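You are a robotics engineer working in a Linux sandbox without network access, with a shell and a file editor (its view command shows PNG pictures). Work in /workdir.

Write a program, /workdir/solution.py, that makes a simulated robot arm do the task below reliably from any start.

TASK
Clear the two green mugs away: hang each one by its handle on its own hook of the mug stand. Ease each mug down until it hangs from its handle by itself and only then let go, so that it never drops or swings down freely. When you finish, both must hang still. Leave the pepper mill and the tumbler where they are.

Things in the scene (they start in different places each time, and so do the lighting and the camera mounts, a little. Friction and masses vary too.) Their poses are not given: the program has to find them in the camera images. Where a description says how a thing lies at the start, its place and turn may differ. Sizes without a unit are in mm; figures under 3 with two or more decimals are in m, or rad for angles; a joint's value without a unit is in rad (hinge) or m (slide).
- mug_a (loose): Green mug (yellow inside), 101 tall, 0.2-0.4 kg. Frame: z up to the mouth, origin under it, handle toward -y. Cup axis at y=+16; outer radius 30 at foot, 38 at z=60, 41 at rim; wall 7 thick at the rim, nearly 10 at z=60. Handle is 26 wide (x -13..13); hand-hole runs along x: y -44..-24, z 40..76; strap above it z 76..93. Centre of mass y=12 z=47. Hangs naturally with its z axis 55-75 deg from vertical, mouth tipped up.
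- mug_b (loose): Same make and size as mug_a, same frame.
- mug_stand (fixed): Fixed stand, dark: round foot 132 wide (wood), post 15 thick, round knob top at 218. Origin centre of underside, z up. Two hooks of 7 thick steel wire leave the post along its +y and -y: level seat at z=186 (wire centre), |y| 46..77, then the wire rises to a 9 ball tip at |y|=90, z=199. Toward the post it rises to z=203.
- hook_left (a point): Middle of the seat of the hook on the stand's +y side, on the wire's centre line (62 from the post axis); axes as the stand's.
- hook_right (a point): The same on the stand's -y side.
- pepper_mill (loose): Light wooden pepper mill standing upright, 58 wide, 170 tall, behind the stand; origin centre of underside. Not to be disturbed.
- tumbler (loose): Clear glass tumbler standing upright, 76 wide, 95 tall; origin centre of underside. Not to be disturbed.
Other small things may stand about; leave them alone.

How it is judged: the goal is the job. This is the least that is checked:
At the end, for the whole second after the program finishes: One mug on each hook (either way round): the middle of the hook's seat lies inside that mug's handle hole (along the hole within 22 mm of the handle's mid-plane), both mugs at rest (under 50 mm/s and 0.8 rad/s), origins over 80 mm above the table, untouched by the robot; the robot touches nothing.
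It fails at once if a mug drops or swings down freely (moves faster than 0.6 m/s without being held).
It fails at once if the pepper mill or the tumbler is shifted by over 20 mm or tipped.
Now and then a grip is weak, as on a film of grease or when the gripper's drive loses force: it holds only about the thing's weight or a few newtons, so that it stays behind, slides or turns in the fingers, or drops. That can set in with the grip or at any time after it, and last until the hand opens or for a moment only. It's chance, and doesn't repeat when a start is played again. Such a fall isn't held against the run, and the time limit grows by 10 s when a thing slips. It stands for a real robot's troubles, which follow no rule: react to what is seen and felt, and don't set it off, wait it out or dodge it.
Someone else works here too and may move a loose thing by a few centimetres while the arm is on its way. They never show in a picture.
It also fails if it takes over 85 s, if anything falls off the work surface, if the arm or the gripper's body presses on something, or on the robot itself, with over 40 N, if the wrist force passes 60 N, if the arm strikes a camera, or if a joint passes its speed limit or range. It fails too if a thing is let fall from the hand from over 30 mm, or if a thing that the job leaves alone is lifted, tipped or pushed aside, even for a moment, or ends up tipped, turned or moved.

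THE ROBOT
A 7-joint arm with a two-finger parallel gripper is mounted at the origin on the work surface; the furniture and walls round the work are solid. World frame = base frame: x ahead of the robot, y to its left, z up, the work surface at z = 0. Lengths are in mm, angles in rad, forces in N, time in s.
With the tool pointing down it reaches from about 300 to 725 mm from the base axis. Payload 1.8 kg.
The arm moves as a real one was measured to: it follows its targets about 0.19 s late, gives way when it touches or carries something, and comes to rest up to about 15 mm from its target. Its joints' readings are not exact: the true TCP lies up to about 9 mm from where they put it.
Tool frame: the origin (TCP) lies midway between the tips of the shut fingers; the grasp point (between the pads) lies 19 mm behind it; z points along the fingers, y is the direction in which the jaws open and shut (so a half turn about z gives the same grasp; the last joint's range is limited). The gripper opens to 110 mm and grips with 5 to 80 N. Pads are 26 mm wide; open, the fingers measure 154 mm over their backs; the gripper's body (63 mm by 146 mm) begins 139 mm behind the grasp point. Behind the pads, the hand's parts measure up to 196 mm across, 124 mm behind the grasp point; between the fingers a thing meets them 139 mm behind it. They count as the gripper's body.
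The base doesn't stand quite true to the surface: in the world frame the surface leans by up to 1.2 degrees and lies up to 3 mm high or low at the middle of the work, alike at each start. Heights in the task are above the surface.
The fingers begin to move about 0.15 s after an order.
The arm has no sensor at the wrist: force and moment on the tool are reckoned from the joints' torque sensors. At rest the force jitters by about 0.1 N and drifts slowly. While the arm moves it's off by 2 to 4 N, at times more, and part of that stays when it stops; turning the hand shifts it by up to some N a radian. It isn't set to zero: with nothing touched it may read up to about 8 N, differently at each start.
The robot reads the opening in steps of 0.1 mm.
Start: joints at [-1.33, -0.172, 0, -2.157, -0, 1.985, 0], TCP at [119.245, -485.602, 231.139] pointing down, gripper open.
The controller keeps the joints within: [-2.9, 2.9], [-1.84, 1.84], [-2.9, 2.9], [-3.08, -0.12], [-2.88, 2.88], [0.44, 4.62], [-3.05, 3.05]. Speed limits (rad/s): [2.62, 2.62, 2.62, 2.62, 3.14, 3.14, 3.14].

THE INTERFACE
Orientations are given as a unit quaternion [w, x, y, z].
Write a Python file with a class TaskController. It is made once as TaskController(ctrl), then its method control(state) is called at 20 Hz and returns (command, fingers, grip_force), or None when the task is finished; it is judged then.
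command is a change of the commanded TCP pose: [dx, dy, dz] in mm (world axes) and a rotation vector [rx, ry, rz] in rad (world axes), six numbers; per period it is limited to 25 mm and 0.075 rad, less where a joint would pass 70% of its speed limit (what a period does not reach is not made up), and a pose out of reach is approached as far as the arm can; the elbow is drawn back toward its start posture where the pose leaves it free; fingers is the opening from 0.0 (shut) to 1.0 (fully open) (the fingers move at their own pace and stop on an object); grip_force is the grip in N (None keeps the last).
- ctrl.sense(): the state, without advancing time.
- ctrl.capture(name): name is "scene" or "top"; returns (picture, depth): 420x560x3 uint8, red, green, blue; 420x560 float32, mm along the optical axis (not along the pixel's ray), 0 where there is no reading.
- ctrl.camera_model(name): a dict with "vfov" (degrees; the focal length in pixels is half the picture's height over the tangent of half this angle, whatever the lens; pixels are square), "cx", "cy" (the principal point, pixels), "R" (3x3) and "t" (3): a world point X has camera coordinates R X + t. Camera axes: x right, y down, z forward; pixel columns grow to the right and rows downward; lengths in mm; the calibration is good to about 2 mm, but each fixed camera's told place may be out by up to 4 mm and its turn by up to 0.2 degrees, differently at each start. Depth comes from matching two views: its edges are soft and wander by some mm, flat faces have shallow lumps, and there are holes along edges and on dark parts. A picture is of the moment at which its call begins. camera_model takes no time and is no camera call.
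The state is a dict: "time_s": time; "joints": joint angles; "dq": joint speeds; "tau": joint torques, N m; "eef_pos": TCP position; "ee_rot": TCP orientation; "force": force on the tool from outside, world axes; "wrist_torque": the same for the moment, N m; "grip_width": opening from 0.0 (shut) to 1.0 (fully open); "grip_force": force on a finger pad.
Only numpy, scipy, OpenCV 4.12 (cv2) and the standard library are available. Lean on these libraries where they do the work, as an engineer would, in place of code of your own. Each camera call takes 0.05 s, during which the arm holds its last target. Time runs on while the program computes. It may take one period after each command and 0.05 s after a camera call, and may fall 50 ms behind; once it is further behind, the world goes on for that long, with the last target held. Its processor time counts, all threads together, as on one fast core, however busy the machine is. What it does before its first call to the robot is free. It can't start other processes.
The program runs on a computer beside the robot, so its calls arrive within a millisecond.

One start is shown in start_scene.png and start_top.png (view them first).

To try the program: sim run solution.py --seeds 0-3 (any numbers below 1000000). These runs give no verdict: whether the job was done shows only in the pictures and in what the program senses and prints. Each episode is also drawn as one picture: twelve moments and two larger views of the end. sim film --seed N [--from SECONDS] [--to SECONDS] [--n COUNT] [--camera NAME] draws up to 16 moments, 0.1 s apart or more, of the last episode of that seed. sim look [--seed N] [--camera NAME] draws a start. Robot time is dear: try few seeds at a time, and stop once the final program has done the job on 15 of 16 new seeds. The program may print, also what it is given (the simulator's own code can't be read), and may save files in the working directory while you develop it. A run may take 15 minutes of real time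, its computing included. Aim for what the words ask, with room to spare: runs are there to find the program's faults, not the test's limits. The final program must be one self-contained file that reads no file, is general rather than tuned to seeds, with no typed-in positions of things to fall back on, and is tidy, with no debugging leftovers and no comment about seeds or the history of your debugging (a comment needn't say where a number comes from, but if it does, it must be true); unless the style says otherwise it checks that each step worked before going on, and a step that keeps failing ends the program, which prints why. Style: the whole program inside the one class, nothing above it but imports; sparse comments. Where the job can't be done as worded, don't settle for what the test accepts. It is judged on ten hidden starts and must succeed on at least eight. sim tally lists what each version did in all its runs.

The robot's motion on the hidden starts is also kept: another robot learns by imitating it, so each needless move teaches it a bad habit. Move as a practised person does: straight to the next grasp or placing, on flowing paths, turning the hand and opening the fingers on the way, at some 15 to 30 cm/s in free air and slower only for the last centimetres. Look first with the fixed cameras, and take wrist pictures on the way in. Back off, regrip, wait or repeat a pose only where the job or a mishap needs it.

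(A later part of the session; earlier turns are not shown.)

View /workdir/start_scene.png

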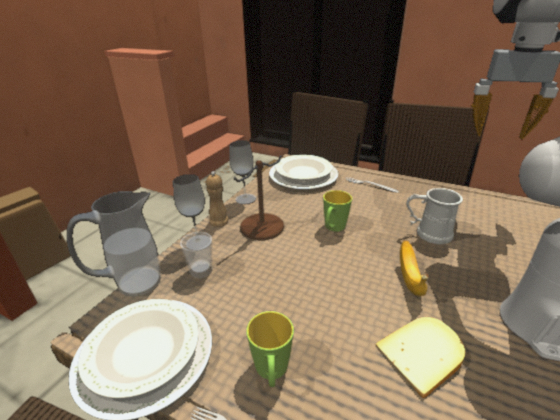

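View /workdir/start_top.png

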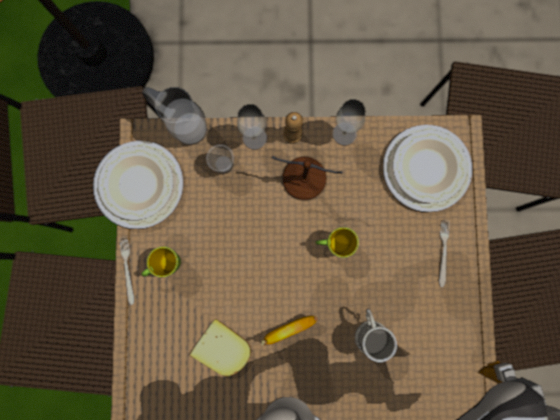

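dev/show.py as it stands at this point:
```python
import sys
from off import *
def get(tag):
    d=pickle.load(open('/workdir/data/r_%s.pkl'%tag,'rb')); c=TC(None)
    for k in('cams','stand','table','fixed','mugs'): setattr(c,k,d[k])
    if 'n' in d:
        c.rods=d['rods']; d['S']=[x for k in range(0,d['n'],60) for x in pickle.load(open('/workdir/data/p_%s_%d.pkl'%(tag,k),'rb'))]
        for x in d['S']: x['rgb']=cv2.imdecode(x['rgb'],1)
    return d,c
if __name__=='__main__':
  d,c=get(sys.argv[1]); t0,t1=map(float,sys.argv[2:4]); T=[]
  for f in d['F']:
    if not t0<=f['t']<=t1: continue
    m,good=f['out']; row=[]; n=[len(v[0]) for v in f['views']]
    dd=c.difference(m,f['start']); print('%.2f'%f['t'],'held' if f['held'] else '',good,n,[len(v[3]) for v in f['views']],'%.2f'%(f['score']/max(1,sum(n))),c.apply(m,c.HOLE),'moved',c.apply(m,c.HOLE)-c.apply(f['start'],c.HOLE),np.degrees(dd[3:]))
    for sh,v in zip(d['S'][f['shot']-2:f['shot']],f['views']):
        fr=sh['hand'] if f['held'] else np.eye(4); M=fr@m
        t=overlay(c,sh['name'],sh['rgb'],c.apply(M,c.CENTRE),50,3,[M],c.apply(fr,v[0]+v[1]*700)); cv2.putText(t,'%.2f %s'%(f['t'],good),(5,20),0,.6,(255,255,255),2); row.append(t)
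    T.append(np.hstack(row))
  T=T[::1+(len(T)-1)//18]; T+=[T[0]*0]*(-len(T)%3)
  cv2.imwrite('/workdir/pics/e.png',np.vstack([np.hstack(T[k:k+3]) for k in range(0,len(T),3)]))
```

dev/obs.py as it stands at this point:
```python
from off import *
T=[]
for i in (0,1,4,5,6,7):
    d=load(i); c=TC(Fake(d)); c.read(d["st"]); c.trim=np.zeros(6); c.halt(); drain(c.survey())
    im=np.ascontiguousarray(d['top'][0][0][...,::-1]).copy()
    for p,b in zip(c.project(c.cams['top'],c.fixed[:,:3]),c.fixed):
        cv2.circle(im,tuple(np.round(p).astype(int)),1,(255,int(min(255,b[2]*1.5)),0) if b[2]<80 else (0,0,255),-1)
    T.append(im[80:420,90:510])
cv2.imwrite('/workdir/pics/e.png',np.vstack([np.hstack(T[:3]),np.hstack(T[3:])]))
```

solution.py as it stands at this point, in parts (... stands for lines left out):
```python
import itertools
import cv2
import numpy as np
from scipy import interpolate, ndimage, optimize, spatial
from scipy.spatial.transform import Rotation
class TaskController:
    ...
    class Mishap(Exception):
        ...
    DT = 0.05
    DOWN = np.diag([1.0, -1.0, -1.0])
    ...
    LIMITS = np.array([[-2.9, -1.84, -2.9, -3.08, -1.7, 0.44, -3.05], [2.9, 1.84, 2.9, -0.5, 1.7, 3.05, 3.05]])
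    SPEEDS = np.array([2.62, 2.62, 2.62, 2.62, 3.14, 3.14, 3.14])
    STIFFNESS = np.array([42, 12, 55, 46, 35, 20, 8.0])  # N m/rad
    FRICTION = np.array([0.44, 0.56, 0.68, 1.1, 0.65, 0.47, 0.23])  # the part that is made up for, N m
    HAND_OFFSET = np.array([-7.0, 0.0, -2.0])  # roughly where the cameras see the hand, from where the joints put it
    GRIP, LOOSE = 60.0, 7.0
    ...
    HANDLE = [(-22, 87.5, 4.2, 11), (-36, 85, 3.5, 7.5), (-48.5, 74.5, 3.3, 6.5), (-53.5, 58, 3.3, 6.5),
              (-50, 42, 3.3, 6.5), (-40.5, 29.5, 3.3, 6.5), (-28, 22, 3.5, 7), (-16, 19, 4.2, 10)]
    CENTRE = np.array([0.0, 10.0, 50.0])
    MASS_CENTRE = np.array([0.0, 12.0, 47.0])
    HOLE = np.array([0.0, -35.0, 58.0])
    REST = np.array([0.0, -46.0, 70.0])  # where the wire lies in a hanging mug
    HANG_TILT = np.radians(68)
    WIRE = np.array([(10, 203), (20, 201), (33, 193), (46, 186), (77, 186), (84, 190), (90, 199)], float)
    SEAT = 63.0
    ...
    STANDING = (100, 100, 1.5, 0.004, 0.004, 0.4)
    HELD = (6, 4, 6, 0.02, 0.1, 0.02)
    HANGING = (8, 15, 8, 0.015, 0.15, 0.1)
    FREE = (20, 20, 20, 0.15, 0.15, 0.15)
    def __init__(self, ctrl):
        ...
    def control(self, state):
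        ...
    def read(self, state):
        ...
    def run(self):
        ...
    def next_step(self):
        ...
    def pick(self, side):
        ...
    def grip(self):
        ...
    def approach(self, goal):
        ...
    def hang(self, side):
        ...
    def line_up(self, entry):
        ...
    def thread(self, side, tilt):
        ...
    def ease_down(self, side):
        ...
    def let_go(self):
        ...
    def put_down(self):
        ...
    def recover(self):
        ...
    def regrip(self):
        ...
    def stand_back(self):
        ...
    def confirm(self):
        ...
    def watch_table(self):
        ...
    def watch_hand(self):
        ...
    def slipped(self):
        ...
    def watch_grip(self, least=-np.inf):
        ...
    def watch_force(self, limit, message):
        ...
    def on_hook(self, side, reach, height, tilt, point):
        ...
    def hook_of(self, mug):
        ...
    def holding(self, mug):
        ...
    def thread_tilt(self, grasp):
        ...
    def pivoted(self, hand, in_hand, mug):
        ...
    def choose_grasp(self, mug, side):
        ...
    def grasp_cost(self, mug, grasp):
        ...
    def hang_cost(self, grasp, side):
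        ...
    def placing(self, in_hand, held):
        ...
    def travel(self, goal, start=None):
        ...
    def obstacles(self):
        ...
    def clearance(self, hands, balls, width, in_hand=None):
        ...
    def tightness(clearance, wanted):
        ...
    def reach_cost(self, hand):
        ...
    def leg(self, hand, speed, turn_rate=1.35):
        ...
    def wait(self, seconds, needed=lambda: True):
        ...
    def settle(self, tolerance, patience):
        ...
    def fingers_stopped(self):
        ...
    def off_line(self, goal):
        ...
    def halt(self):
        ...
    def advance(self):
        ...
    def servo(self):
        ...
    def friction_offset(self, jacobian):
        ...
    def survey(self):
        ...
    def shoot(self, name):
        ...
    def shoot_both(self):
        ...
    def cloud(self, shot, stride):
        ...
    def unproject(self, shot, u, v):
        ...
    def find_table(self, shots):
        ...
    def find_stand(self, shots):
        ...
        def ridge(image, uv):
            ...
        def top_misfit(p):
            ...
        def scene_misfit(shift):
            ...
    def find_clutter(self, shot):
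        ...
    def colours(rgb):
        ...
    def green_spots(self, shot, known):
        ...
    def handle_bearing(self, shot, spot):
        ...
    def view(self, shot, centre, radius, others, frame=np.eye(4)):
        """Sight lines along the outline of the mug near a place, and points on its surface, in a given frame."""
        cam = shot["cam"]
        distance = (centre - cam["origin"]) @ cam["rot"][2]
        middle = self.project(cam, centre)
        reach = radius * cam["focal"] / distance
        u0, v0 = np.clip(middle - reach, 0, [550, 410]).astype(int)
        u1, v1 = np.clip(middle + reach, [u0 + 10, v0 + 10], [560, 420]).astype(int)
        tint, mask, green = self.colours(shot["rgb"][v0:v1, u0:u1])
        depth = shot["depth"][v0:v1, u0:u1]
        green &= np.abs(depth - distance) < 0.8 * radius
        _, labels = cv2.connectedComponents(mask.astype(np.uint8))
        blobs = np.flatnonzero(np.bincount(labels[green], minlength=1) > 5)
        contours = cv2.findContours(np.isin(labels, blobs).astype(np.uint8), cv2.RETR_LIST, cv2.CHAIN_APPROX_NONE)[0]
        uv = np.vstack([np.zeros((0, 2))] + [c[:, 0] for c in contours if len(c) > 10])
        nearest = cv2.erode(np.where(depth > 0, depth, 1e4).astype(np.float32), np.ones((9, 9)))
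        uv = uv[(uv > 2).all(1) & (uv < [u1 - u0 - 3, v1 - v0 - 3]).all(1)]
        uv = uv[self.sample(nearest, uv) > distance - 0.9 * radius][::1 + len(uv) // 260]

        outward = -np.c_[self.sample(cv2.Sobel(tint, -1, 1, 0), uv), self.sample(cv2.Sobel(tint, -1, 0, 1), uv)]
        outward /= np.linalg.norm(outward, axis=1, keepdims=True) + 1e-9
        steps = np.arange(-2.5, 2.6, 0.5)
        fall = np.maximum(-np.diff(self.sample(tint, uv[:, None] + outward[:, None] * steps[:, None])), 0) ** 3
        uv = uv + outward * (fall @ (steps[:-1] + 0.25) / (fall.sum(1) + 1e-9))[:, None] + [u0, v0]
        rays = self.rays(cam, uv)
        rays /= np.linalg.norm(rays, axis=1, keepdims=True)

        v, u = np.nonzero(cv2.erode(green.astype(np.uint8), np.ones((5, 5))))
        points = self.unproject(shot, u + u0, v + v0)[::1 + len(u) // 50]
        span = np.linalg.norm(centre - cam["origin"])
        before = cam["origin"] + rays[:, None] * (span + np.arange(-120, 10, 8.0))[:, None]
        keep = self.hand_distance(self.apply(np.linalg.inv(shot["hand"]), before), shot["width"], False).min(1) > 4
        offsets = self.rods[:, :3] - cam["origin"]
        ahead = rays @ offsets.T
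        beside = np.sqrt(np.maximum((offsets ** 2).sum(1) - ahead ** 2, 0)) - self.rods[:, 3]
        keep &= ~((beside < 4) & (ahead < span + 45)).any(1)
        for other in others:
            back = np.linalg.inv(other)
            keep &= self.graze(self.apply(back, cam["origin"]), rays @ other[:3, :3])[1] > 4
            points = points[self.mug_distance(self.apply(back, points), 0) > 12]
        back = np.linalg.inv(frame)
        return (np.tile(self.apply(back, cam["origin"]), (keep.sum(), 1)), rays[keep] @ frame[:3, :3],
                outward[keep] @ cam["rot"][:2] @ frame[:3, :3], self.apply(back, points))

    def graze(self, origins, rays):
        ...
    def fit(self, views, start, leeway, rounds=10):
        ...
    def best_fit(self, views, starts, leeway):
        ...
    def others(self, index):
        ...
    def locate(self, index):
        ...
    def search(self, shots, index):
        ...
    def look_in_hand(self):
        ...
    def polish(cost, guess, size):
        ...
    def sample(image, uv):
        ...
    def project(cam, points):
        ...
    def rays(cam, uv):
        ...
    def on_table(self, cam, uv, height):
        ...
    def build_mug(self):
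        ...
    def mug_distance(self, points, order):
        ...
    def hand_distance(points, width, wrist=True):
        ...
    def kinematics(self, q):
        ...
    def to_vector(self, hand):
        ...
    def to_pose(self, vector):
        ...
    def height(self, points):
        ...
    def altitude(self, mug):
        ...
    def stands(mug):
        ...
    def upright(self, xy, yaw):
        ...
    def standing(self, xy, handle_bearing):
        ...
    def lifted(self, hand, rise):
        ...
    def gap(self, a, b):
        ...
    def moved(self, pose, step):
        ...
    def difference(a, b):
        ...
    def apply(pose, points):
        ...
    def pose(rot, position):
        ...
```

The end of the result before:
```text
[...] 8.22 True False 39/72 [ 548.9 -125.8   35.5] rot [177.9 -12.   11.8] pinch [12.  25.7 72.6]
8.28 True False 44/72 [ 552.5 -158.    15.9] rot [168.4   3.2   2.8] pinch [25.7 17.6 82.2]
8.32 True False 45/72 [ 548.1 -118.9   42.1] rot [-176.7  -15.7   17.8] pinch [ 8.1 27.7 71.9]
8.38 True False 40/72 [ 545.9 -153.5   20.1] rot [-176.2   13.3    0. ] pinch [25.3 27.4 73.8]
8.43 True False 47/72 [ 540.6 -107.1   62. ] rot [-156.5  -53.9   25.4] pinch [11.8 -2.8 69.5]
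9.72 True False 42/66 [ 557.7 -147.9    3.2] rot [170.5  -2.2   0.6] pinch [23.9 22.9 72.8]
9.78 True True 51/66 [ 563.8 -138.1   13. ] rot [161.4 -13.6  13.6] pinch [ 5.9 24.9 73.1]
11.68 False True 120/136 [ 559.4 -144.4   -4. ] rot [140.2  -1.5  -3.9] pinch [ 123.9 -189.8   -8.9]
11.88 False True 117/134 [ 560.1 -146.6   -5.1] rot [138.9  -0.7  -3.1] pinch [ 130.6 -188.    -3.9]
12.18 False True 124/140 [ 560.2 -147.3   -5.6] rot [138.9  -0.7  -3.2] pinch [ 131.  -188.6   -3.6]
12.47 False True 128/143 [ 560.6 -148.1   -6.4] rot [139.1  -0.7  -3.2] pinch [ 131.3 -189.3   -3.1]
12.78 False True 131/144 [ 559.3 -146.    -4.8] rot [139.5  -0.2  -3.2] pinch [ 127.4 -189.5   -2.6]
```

```bash
cd /workdir/dev && cat > show2.py <<'E'
from show import *
d,c=get(sys.argv[1]); T=[]
for t in map(float,sys.argv[2:]):
    f=min(d['F'],key=lambda f:abs(f['t']-t)); m,good=f['out']; row=[]
    for sh,v in zip(d['S'][f['shot']-2:f['shot']],f['views']):
        fr=sh['hand'] if f['held'] else c.stand; M=fr@m
        im=overlay(c,sh['name'],sh['rgb'],c.apply(M,c.CENTRE),42,6,[M],c.apply(fr,v[0]+v[1]*700)); cv2.putText(im,'%.2f %s'%(f['t'],good),(5,20),0,.6,(255,255,255),2); row.append(im)
    T.append(np.vstack(row))
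cv2.imwrite('/workdir/pics/e.png',np.hstack(T))
E
python3 show2.py 585_80 6.88 7.17 8.18
```

View /workdir/pics/e.png

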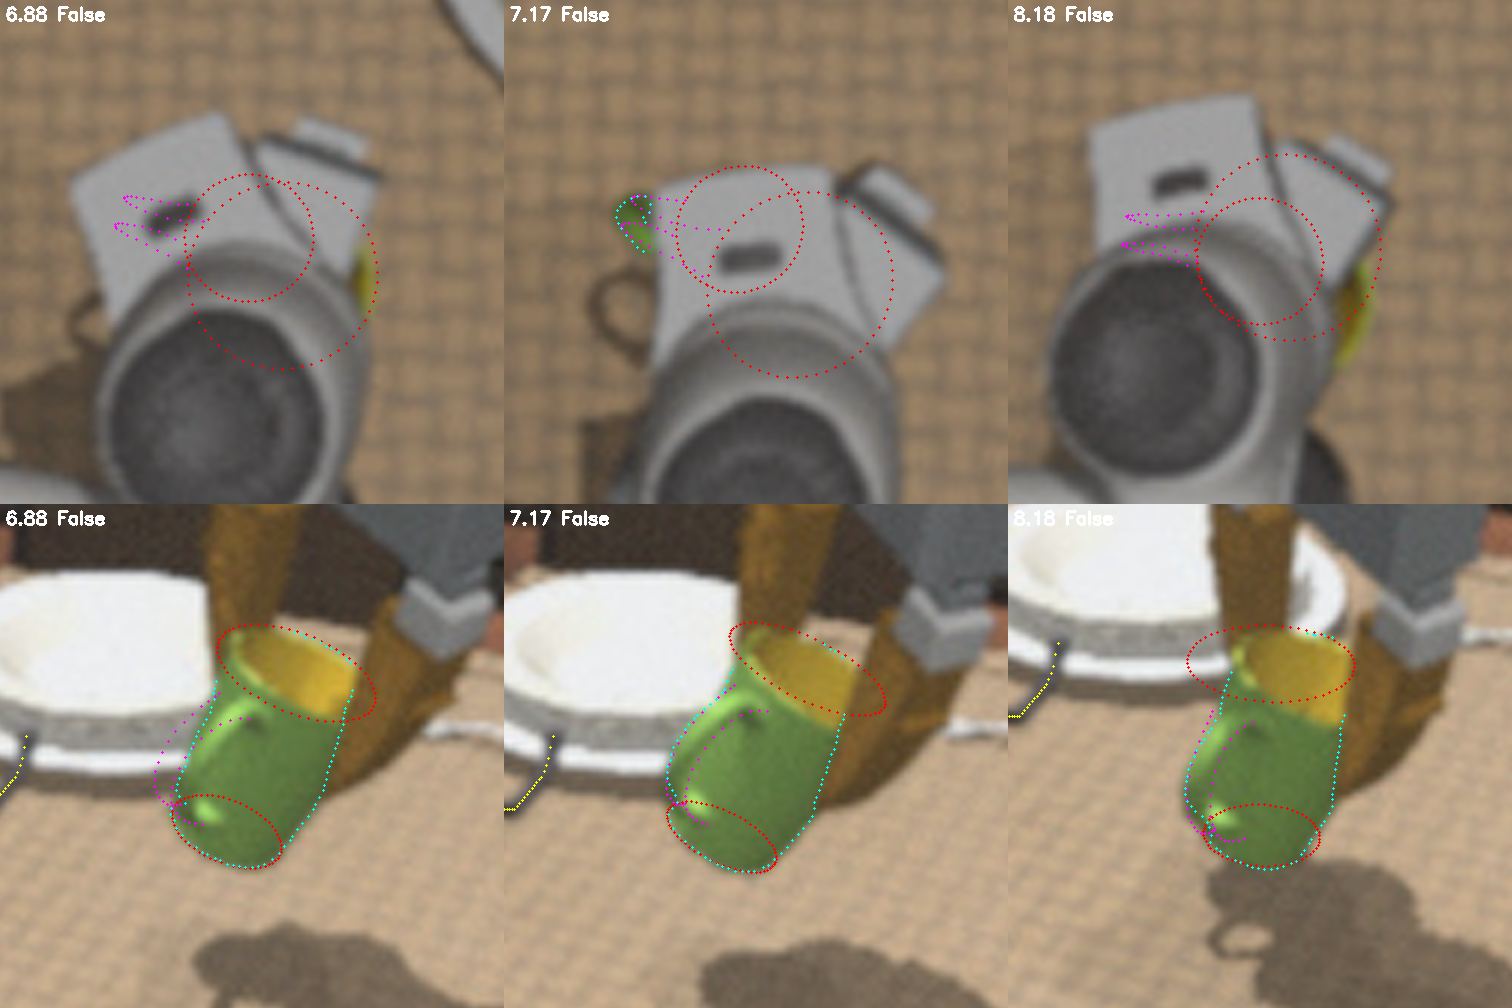

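```bash
cd /workdir/dev && sed -i 's/shot\["width"\], False).min(1) > 4$/shot["width"], False).min(1) > self.M/' ../solution.py && cat > marg.py <<'E'
from show import *
from scipy.spatial.transform import Rotation as R
res={m:[] for m in (4,8,11,14)}
for tag in '580_78 628_103 614_83 618_-66 578_94 585_80'.split():
    d,c=get(tag); old=tag not in('578_94','585_80'); L=d['L']; T=np.array([l['t'] for l in L]); last=None
    for f in d['F']:
        if not f['held'] or f['shot']==last: continue
        last=f['shot']; shots=d['S'][f['shot']-2:f['shot']]
        i=np.abs(T-f['t']).argmin(); ph=L[i-6]['ph']
        if 'ease' in ph or 'ease' in L[i]['ph'] or 'let_go' in L[i]['ph']: start=f['start'].copy(); kind='E'
        else:
            j=i-1
            while L[j-1]['in_hand'] is not None: j-=1
            start=L[j]['in_hand'].copy(); kind='C'
        for sh in shots:
            sh['cam']=c.cams[sh['name']]; sh['rgb']=sh['rgb'].astype(np.float32); sh['depth']=sh['depth'].astype(np.float32)
            if old: sh['hand']=sh['hand'].copy(); sh['hand'][:3,3]+=c.HAND_OFFSET
        line='%s %.1f %s'%(tag,f['t'],kind)
        for m in res:
            c.M=m
            views=[c.view(sh,c.apply(sh['hand']@start,c.CENTRE),115,[x for k,x in enumerate(f['mugs']) if k!=f['active']],sh['hand']) for sh in shots]
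            p,s=c.fit(views,start,c.HELD); n=[len(v[0]) for v in views]
            res[m].append(s/max(1,sum(n)))
            line+=' | %3d %3d %.2f %s %4.1f'%(*n,s/max(1,sum(n)),np.array2string(c.apply(p,c.HOLE)-c.apply(start,c.HOLE),precision=0,formatter={'float':lambda x:'%3.0f'%x}),np.degrees(R.from_matrix(p[:3,:3]@start[:3,:3].T).magnitude()))
        print(line)
for m in res: print(m,np.percentile(res[m],[0,5,25,50]).round(2).tolist())
E
python3 marg.py
```

```text
580_78 6.2 C |   0  67 1.00 [ -6  -0   3]  2.6 |   0  62 1.00 [ -6  -0   2]  1.6 |   0  58 0.99 [ -6  -0   2]  1.6 |   0  53 0.99 [ -6  -0   2]  1.5
580_78 6.8 C |   0  63 0.86 [ -9  -0  -2]  1.8 |   0  61 0.86 [ -9  -0  -2]  1.9 |   0  58 0.87 [ -9  -1  -2]  1.8 |   0  55 0.88 [ -9  -1  -2]  1.9
580_78 7.4 C |   0  67 0.76 [ -8   0  -6]  2.7 |   0  60 0.78 [ -8   0  -6]  2.1 |   0  56 0.80 [ -7  -0  -6]  1.7 |   0  51 0.79 [ -8  -1  -5]  1.2
580_78 8.0 C |  50 118 0.81 [ -6   4  -0]  5.0 |  47 111 0.80 [ -6   4  -0]  4.9 |  45 105 0.80 [ -6   5  -0]  5.0 |  42  99 0.80 [ -6   5  -0]  5.1
580_78 8.3 C |  49 124 0.82 [ -6   4  -0]  4.9 |  44 122 0.82 [ -6   4  -0]  4.9 |  42 117 0.83 [ -6   4  -0]  4.9 |  40 110 0.82 [ -6   4  -0]  4.8
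580_78 10.1 E |  41  94 0.88 [  9   2   2]  2.4 |  38  86 0.88 [  9   2   2]  2.2 |  36  77 0.88 [  9   2   1]  1.9 |  34  64 0.87 [  9   2   1]  1.5
580_78 11.7 E |  52  16 0.94 [  8  -1   2]  4.1 |  48  14 0.94 [  9  -1   4]  5.3 |  46  14 0.94 [  9  -0   4]  5.3 |  45  14 0.94 [  9  -0   4]  5.2
580_78 12.6 E |  51  53 0.91 [  9  -2   8]  6.7 |  48  47 0.91 [ 10  -2   9]  7.5 |  45  45 0.90 [ 10  -2   9]  7.5 |  44  41 0.90 [ 10  -2   8]  7.3
580_78 13.4 E |  50  21 0.93 [  6  -1   4]  4.4 |  47  20 0.93 [  6  -1   5]  4.8 |  45  19 0.93 [  7  -1   6]  5.6 |  43  19 0.92 [  7  -1   5]  5.4
580_78 14.3 E |  54  56 0.92 [ 10  -2   9]  7.8 |  50  52 0.92 [ 10  -2   9]  7.9 |  48  48 0.92 [ 10  -2   9]  7.9 |  46  46 0.92 [ 10  -2   9]  7.9
580_78 15.1 E |  51  55 0.94 [  8  -2   7]  6.8 |  48  49 0.94 [  8  -1   8]  7.6 |  45  46 0.93 [  8  -2   7]  7.5 |  44  44 0.94 [  8  -2   7]  7.5
580_78 16.0 E |  53  59 0.94 [  8  -2   7]  6.4 |  51  54 0.94 [  8  -2   7]  6.8 |  47  51 0.93 [  8  -2   7]  7.0 |  46  47 0.93 [  8  -2   7]  7.0
580_78 16.8 E |  51  58 0.94 [  9  -1   7]  6.3 |  49  54 0.94 [  9  -2   7]  6.6 |  45  49 0.94 [  9  -1   7]  7.1 |  44  46 0.94 [  9  -1   7]  7.1
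580_78 17.0 E |  57  58 0.92 [  7  -2   0]  0.5 |  53  54 0.92 [  7  -2   0]  0.5 |  50  49 0.91 [  7  -2   1]  0.5 |  47  46 0.92 [  7  -2   1]  0.5
580_78 17.9 E |  52  59 0.94 [  8  -2   6]  5.2 |  50  53 0.94 [  8  -2   6]  5.4 |  48  49 0.94 [  8  -2   6]  5.7 |  45  45 0.94 [  8  -2   6]  6.1
580_78 18.7 E |  53  59 0.94 [  8  -1   7]  5.7 |  50  54 0.93 [  8  -1   6]  5.9 |  47  50 0.93 [  8  -1   7]  6.0 |  45  46 0.93 [  8  -1   7]  6.1
580_78 19.6 E |  52  27 0.95 [ 12  -0   3]  5.5 |  49  25 0.95 [ 11  -1   2]  5.2 |  45  24 0.95 [ 12  -1   3]  5.6 |  43  23 0.95 [ 12  -0   3]  5.8
580_78 25.3 C |  28  94 0.92 [  4   0  -4]  0.2 |  23  91 0.92 [  4   0  -4]  0.2 |  20  85 0.91 [  4   1  -3]  0.2 |  18  83 0.91 [  4   1  -3]  0.2
580_78 25.9 C |  16 131 0.88 [  3  -1  -6]  1.8 |  16 118 0.88 [  3  -1  -6]  1.6 |  16 104 0.88 [  3  -1  -6]  1.3 |  16  82 0.89 [  3  -0  -7]  0.8
580_78 26.5 C |  53  69 0.96 [  3   2  -3]  2.2 |  50  51 0.95 [  3   2  -3]  2.3 |  49  33 0.95 [  3   2  -4]  2.3 |  46  25 0.95 [  3   2  -5]  2.4
580_78 26.8 C |  44  71 0.95 [  4   3  -2]  2.1 |  42  57 0.95 [  4   3  -2]  2.1 |  39  35 0.94 [  3   3  -3]  2.2 |  37  26 0.93 [  3   3  -3]  2.2
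580_78 28.7 E |  40  72 0.92 [  8  -1   2]  0.4 |  37  62 0.92 [  8  -1   2]  0.4 |  35  50 0.92 [  8  -1   2]  0.3 |  32  29 0.90 [  7  -1  -1]  0.4
580_78 30.1 E |  52  71 0.97 [ 10  -2   1]  3.6 |  49  63 0.97 [ 10  -2   1]  3.5 |  46  59 0.98 [ 10  -2   1]  3.5 |  44  47 0.99 [ 10  -2   0]  3.5
628_103 5.4 C |   0 103 0.69 [  2   2  -2]  2.0 |   0  80 0.85 [  1   2  -3]  1.9 |   0  77 0.85 [  2   2  -3]  2.0 |   0  75 0.84 [  2   2  -2]  2.0
628_103 6.0 C |  26 127 0.67 [ -6  -1  -6]  3.0 |  26  99 0.80 [ -5  -2  -6]  2.5 |  26  94 0.80 [ -4  -2  -6]  2.0 |  26  89 0.79 [ -4  -3  -6]  1.7
628_103 6.6 C |  41 169 0.75 [ -7  -4  -5]  1.9 |  39 137 0.85 [ -7  -4  -5]  1.9 |  38 130 0.86 [ -7  -4  -5]  2.1 |  37 119 0.86 [ -7  -4  -6]  2.1
628_103 6.9 C |  42 127 0.81 [ -9  -4  -6]  2.2 |  41 116 0.85 [ -9  -4  -6]  2.1 |  40 110 0.85 [ -9  -4  -6]  2.1 |  39 104 0.85 [ -9  -4  -6]  2.1
628_103 8.7 E |  23  93 0.85 [  6   4  -0]  1.0 |  21  78 0.89 [  6   4  -1]  0.4 |  20  69 0.88 [  6   4  -1]  0.2 |  19  61 0.91 [  5   4  -1]  0.4
628_103 10.2 E |  36 110 0.89 [  3   3   4]  2.3 |  35  99 0.90 [  3   3   4]  2.2 |  35  91 0.89 [  3   3   4]  2.5 |  35  82 0.90 [  3   3   4]  3.1
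628_103 15.9 C |   0  83 0.97 [ -2   1   1]  1.4 |   0  73 0.99 [ -1   1  -0]  1.4 |   0  67 0.99 [ -1   1  -0]  1.2 |   0  61 1.00 [ -1   1  -1]  1.2
628_103 16.5 C |   0  68 0.90 [ -1   1  -1]  1.6 |   0  61 0.91 [ -0   0  -1]  1.5 |   0  59 0.91 [ -0   0  -1]  1.5 |   0  57 0.92 [ -0   0  -1]  1.6
628_103 16.8 C |  10  68 0.87 [ -1  -2  -1]  1.6 |  10  64 0.90 [ -1  -2  -1]  1.7 |  10  62 0.90 [ -1  -2  -1]  1.8 |  10  61 0.91 [ -1  -2  -1]  1.8
628_103 17.1 C |  45  62 0.88 [ -2  -1   1]  2.8 |  45  52 0.88 [ -2  -1   1]  2.6 |  45  48 0.88 [ -2  -1   1]  2.6 |  45  47 0.88 [ -2  -1   1]  2.6
628_103 19.0 E |  49  46 0.77 [  6   4   2]  0.5 |  45  36 0.76 [  5   4   1]  0.6 |  41  33 0.78 [  5   4   1]  1.4 |  39  32 0.77 [  4   4   1]  1.6
628_103 20.4 E |  56  45 0.85 [  7   3   2]  3.8 |  52  39 0.85 [  8   4   2]  4.0 |  49  36 0.85 [  8   4   2]  4.0 |  47  35 0.84 [  8   4   2]  4.0
614_83 5.1 C |   0 109 0.84 [  5   3  -4]  1.4 |   0  99 0.91 [  5   3  -4]  1.5 |   0  97 0.91 [  5   2  -4]  1.5 |   0  95 0.91 [  5   2  -4]  1.6
614_83 5.7 C |  40 138 0.79 [  4  -0  -1]  5.6 |  40 123 0.82 [  3   0  -1]  5.5 |  40 118 0.82 [  3  -0  -1]  5.5 |  39 115 0.82 [  3  -0  -1]  5.5
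614_83 6.0 C |  50 118 0.84 [  3   1  -1]  5.6 |  48 110 0.85 [  3   1  -1]  5.6 |  44 106 0.85 [  3   1  -1]  5.6 |  42 102 0.84 [  3   1  -1]  5.7
614_83 6.3 C |  51 131 0.85 [  3   2   0]  6.3 |  47 126 0.85 [  3   2  -0]  6.2 |  45 121 0.86 [  3   2  -0]  6.2 |  43 115 0.87 [  3   2  -0]  6.3
614_83 8.0 E |  38  83 0.82 [  6   3   2]  0.7 |  33  76 0.83 [  6   3   2]  0.4 |  30  69 0.82 [  6   3   2]  0.3 |  28  61 0.82 [  6   3   2]  0.4
614_83 9.5 E |  57  65 0.89 [  6   3   3]  2.1 |  47  61 0.89 [  6   2   3]  2.3 |  45  56 0.91 [  6   2   3]  2.2 |  43  52 0.92 [  5   2   3]  1.5
614_83 16.0 C |  26 141 0.92 [  1   0   4]  3.5 |  23 135 0.92 [  1   0   4]  3.6 |  21 129 0.92 [  1   0   4]  3.6 |  20 124 0.92 [  1   0   4]  3.6
614_83 16.6 C |  33 134 0.83 [  0   2   2]  2.9 |  29 129 0.83 [  0   2   3]  3.0 |  26 126 0.83 [  0   2   3]  3.2 |  23 122 0.85 [  0   3   4]  3.5
614_83 16.9 C |  76 136 0.81 [  1   2   3]  4.6 |  74 132 0.80 [  1   2   3]  4.5 |  70 128 0.79 [  1   2   3]  4.5 |  68 125 0.80 [  1   2   3]  4.4
614_83 17.2 C |  54 128 0.85 [  2   4   5]  6.7 |  54 125 0.84 [  2   4   5]  6.6 |  52 123 0.83 [  2   4   5]  6.4 |  50 120 0.84 [  2   4   5]  6.2
614_83 18.9 E |  51  84 0.81 [  6   6   4]  1.7 |  47  78 0.85 [  6   6   4]  1.2 |  43  76 0.85 [  6   7   4]  0.7 |  40  74 0.84 [  5   6   3]  0.8
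614_83 20.3 E |  60  93 0.86 [  7   3   7]  6.6 |  56  91 0.86 [  7   3   6]  6.4 |  54  90 0.86 [  7   3   6]  6.1 |  52  88 0.85 [  7   3   6]  5.9
618_-66 6.0 C |  34  92 0.84 [ -3  -0   5]  4.6 |  30  84 0.85 [ -3  -1   5]  4.8 |  27  78 0.86 [ -3  -1   7]  6.0 |  25  72 0.86 [ -3  -1   8]  6.1
618_-66 6.6 C |   0  73 0.89 [ -5   0  -1]  2.9 |   0  67 0.90 [ -5   0  -1]  2.6 |   0  62 0.91 [ -5   0  -0]  1.9 |   0  57 0.90 [ -4  -0  -1]  1.5
618_-66 7.2 C |  29  87 0.86 [ -3  -3  -4]  2.4 |  29  83 0.86 [ -4  -3  -4]  2.3 |  28  75 0.85 [ -4  -3  -3]  1.9 |  27  70 0.85 [ -4  -3  -3]  2.2
618_-66 7.5 C |  33  46 0.89 [ -6  -5  -4]  1.4 |  32  44 0.89 [ -6  -5  -4]  1.6 |  30  42 0.89 [ -6  -5  -4]  1.6 |  29  40 0.88 [ -5  -5  -3]  1.8
618_-66 9.2 E |  27  44 0.87 [  6   3  -1]  1.7 |  27  44 0.87 [  6   3  -1]  1.7 |  27  42 0.86 [  6   3  -1]  1.6 |  27  40 0.86 [  6   3  -0]  1.5
618_-66 10.7 E |  46   0 0.96 [  5   2   5]  0.8 |  45   0 0.96 [  5   2   5]  0.8 |  43   0 0.96 [  5   2   5]  0.7 |  41   0 0.96 [  5   3   5]  0.9
618_-66 16.5 C |  47 105 0.82 [  8  -8  15]  3.7 |  41  96 0.83 [  8  -9  14]  3.1 |  37  90 0.83 [  8  -9  14]  2.6 |  33  85 0.84 [  8  -9  14]  2.3
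618_-66 17.1 C |   0 129 0.81 [  6  -6  19]  4.1 |   0 120 0.84 [  7  -7  17]  3.9 |   0 116 0.83 [  7  -7  17]  3.8 |   0 111 0.84 [  7  -7  17]  3.6
618_-66 17.7 C |  56 148 0.83 [  5  -5  19]  4.2 |  56 143 0.82 [  5  -5  19]  4.3 |  55 140 0.82 [  5  -5  19]  4.2 |  54 134 0.81 [  5  -5  19]  4.2
618_-66 18.3 C |  58  64 0.92 [  3  -4  18]  3.4 |  55  58 0.92 [  3  -4  18]  3.5 |  52  53 0.93 [  3  -4  18]  3.6 |  49  50 0.93 [  3  -4  18]  3.5
618_-66 20.3 E |  45  69 0.95 [  8  -1   2]  0.5 |  42  61 0.94 [  8  -1   2]  0.5 |  40  53 0.94 [  8  -1   2]  0.5 |  38  50 0.93 [  8  -1   1]  0.6
618_-66 21.6 E |  61  57 0.94 [  8  -3  -2]  2.3 |  55  49 0.96 [  8  -3  -2]  2.3 |  52  43 0.96 [  8  -3  -2]  2.4 |  50  36 0.96 [  8  -3  -2]  2.2
578_94 5.4 C |   0 102 0.74 [  2   3  -7]  0.5 |   0  85 0.82 [  2   3  -7]  0.7 |   0  83 0.82 [  3   3  -6]  0.7 |   0  81 0.83 [  3   3  -7]  0.7
578_94 7.8 C |   0  95 0.75 [ -1   2  -4]  1.5 |   0  82 0.84 [ -1   2  -5]  2.7 |   0  77 0.85 [ -2   2  -5]  3.7 |   0  74 0.87 [ -2   1  -5]  3.4
578_94 8.4 C |   0 136 0.79 [  1   1   2]  1.7 |   0 122 0.84 [  1   1   2]  1.7 |   0 117 0.83 [  1   1   1]  1.7 |   0 112 0.82 [  1   0   1]  1.6
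578_94 8.7 C |  34 114 0.80 [  0  -3  -1]  1.9 |  33 105 0.85 [  0  -3  -1]  2.0 |  32 102 0.85 [  0  -3  -1]  2.2 |  31  97 0.85 [  0  -3  -1]  2.2
578_94 9.0 C |  45 116 0.86 [ -1  -3  -1]  2.5 |  44 109 0.90 [ -1  -3  -1]  2.5 |  43 106 0.90 [ -1  -4  -1]  2.5 |  42 104 0.90 [ -1  -4  -1]  2.5
578_94 9.3 C |  47 115 0.83 [ -1  -3  -1]  2.7 |  44 107 0.88 [ -1  -3  -1]  2.7 |  41 105 0.88 [ -1  -3  -1]  2.7 |  39 101 0.88 [ -1  -3  -1]  2.8
578_94 9.6 C |  46 105 0.85 [ -1  -2  -1]  2.6 |  42  98 0.89 [ -1  -2  -1]  2.6 |  39  94 0.90 [ -1  -2  -1]  2.6 |  37  87 0.90 [ -1  -2  -1]  2.7
578_94 11.3 E |  41  95 0.88 [  1   1  -1]  0.9 |  37  92 0.89 [  1   1  -1]  0.9 |  35  88 0.89 [  1   1  -1]  0.9 |  33  79 0.89 [  1   1  -1]  1.0
578_94 12.8 E |  57  68 0.91 [ -2   1   2]  2.2 |  54  59 0.91 [ -2   1   2]  1.9 |  52  56 0.92 [ -2   1   2]  1.7 |  51  54 0.92 [ -2   1   2]  1.6
578_94 13.7 E |  54  61 0.94 [  1   0   1]  1.1 |  51  52 0.95 [  1   0   1]  0.9 |  49  46 0.95 [  1   0   0]  0.9 |  46  41 0.96 [  1  -0   2]  1.9
578_94 19.4 C |  47 139 0.83 [ -0  -2  -5]  2.0 |  38 132 0.83 [ -0  -2  -6]  2.0 |  35 126 0.83 [ -0  -2  -6]  1.8 |  30 122 0.84 [ -0  -2  -5]  1.6
578_94 20.0 C |   0 136 0.82 [  1   2   2]  1.4 |   0 134 0.82 [  1   2   2]  1.4 |   0 131 0.81 [  1   2   2]  1.6 |   0 128 0.81 [  1   2   2]  1.7
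578_94 20.6 C |  47  70 0.90 [  2   2   2]  1.0 |  45  65 0.90 [  2   2   2]  0.7 |  44  62 0.91 [  2   2   1]  0.7 |  43  55 0.92 [  2   2   1]  0.6
578_94 20.9 C |  48  69 0.86 [  2   2   2]  1.1 |  45  66 0.85 [  2   2   2]  0.9 |  42  61 0.86 [  2   2   2]  0.6 |  40  52 0.87 [  2   2   2]  0.5
578_94 22.7 E |  42  57 0.89 [  1   1  -0]  0.9 |  40  54 0.88 [  1   1  -0]  0.9 |  36  50 0.89 [  1   1  -0]  0.8 |  35  46 0.89 [  1   1  -0]  0.9
578_94 24.2 E |  54 112 0.91 [  0   1  -2]  3.4 |  52 105 0.91 [  0   1  -2]  3.3 |  49 101 0.91 [  0   1  -2]  3.1 |  47  97 0.91 [  0   1  -2]  2.9
585_80 6.3 C |   0  79 0.97 [  2   6   4]  5.1 |   0  62 0.99 [  2   6   4]  4.8 |   0  58 0.99 [  2   5   4]  5.1 |   0  53 0.99 [  2   5   4]  5.2
585_80 6.9 C |   0  83 0.57 [  5   7  -1]  0.8 |   0  54 0.75 [  2   1  -7]  5.9 |   0  50 0.74 [  0   1  -8]  7.0 |   0  46 0.71 [  0   0  -6]  5.8
585_80 7.2 C |  16  83 0.57 [  5  -5 -14]  8.7 |  16  55 0.76 [  4  -6 -14]  8.6 |  16  50 0.78 [  4  -6 -14]  8.3 |  16  46 0.79 [  4  -6 -13]  8.0
585_80 8.2 C |   0  75 0.51 [  7   5  -2]  1.4 |   0  52 0.70 [ -1   1  -7]  7.0 |   0  49 0.74 [ -1   0  -9]  8.2 |   0  45 0.75 [ -2   0  -8]  8.1
585_80 9.7 C |   0  69 0.56 [  7   3  -3]  2.6 |   0  50 0.73 [  1   0  -7]  4.9 |   0  44 0.74 [  0  -0  -5]  4.2 |   0  41 0.78 [ -1  -0  -5]  4.8
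585_80 15.5 C |   0 101 0.77 [  2   5  -6]  1.2 |   0  88 0.85 [  2   4  -7]  0.9 |   0  86 0.85 [  3   4  -7]  0.5 |   0  84 0.85 [  3   4  -6]  0.6
585_80 16.1 C |   0 121 0.78 [  2   3  -4]  1.6 |   0 107 0.83 [  2   4  -4]  1.6 |   0 102 0.83 [  2   3  -5]  1.7 |   0  97 0.83 [  2   2  -5]  1.7
585_80 16.4 C |  41 129 0.81 [  3   2  -3]  3.2 |  39 114 0.85 [  3   3  -3]  3.2 |  38 111 0.84 [  3   3  -3]  3.1 |  37 106 0.84 [  3   3  -3]  3.1
585_80 16.7 C |  52 135 0.84 [  3   3  -3]  3.0 |  47 120 0.87 [  3   3  -3]  3.0 |  45 117 0.87 [  3   3  -3]  3.1 |  43 113 0.87 [  3   3  -3]  3.1
585_80 18.4 E |  40  89 0.87 [ -1   1   1]  0.5 |  32  77 0.92 [ -1   1   1]  0.5 |  30  72 0.92 [ -1   1   1]  0.6 |  27  68 0.92 [ -1   1   1]  0.7
585_80 19.8 E |  55  73 0.83 [ -2   1  -3]  2.8 |  46  64 0.86 [ -2   0  -3]  2.2 |  44  59 0.85 [ -2   0  -3]  2.1 |  41  54 0.85 [ -2   0  -3]  1.9
585_80 25.7 C |  48 134 0.85 [  0  -0  -4]  2.0 |  40 127 0.86 [  0  -0  -5]  2.1 |  35 126 0.86 [  0  -0  -5]  2.1 |  30 120 0.85 [  0  -0  -5]  2.0
585_80 26.3 C |   0 138 0.87 [  3   3   1]  1.5 |   0 135 0.87 [  3   3   1]  1.5 |   0 133 0.86 [  3   3   1]  1.5 |   0 129 0.86 [  3   3   1]  1.6
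585_80 26.9 C |  53  85 0.85 [  4   4   2]  1.6 |  52  81 0.84 [  4   4   2]  1.6 |  51  79 0.84 [  4   4   2]  1.6 |  50  76 0.84 [  4   4   2]  1.6
585_80 28.7 E |  41  60 0.90 [  1   2   3]  0.3 |  39  58 0.89 [  1   2   3]  0.3 |  37  56 0.89 [  1   2   3]  0.3 |  34  53 0.88 [  1   2   3]  0.3
585_80 30.2 E |  54  62 0.92 [ -3  -0   3]  0.8 |  51  58 0.94 [ -2  -0   3]  0.8 |  48  56 0.94 [ -2  -0   3]  0.8 |  45  53 0.94 [ -2  -0   3]  0.7
4 [0.51, 0.68, 0.82, 0.86]
8 [0.7, 0.77, 0.84, 0.88]
11 [0.74, 0.79, 0.84, 0.88]
14 [0.71, 0.79, 0.84, 0.88]
```

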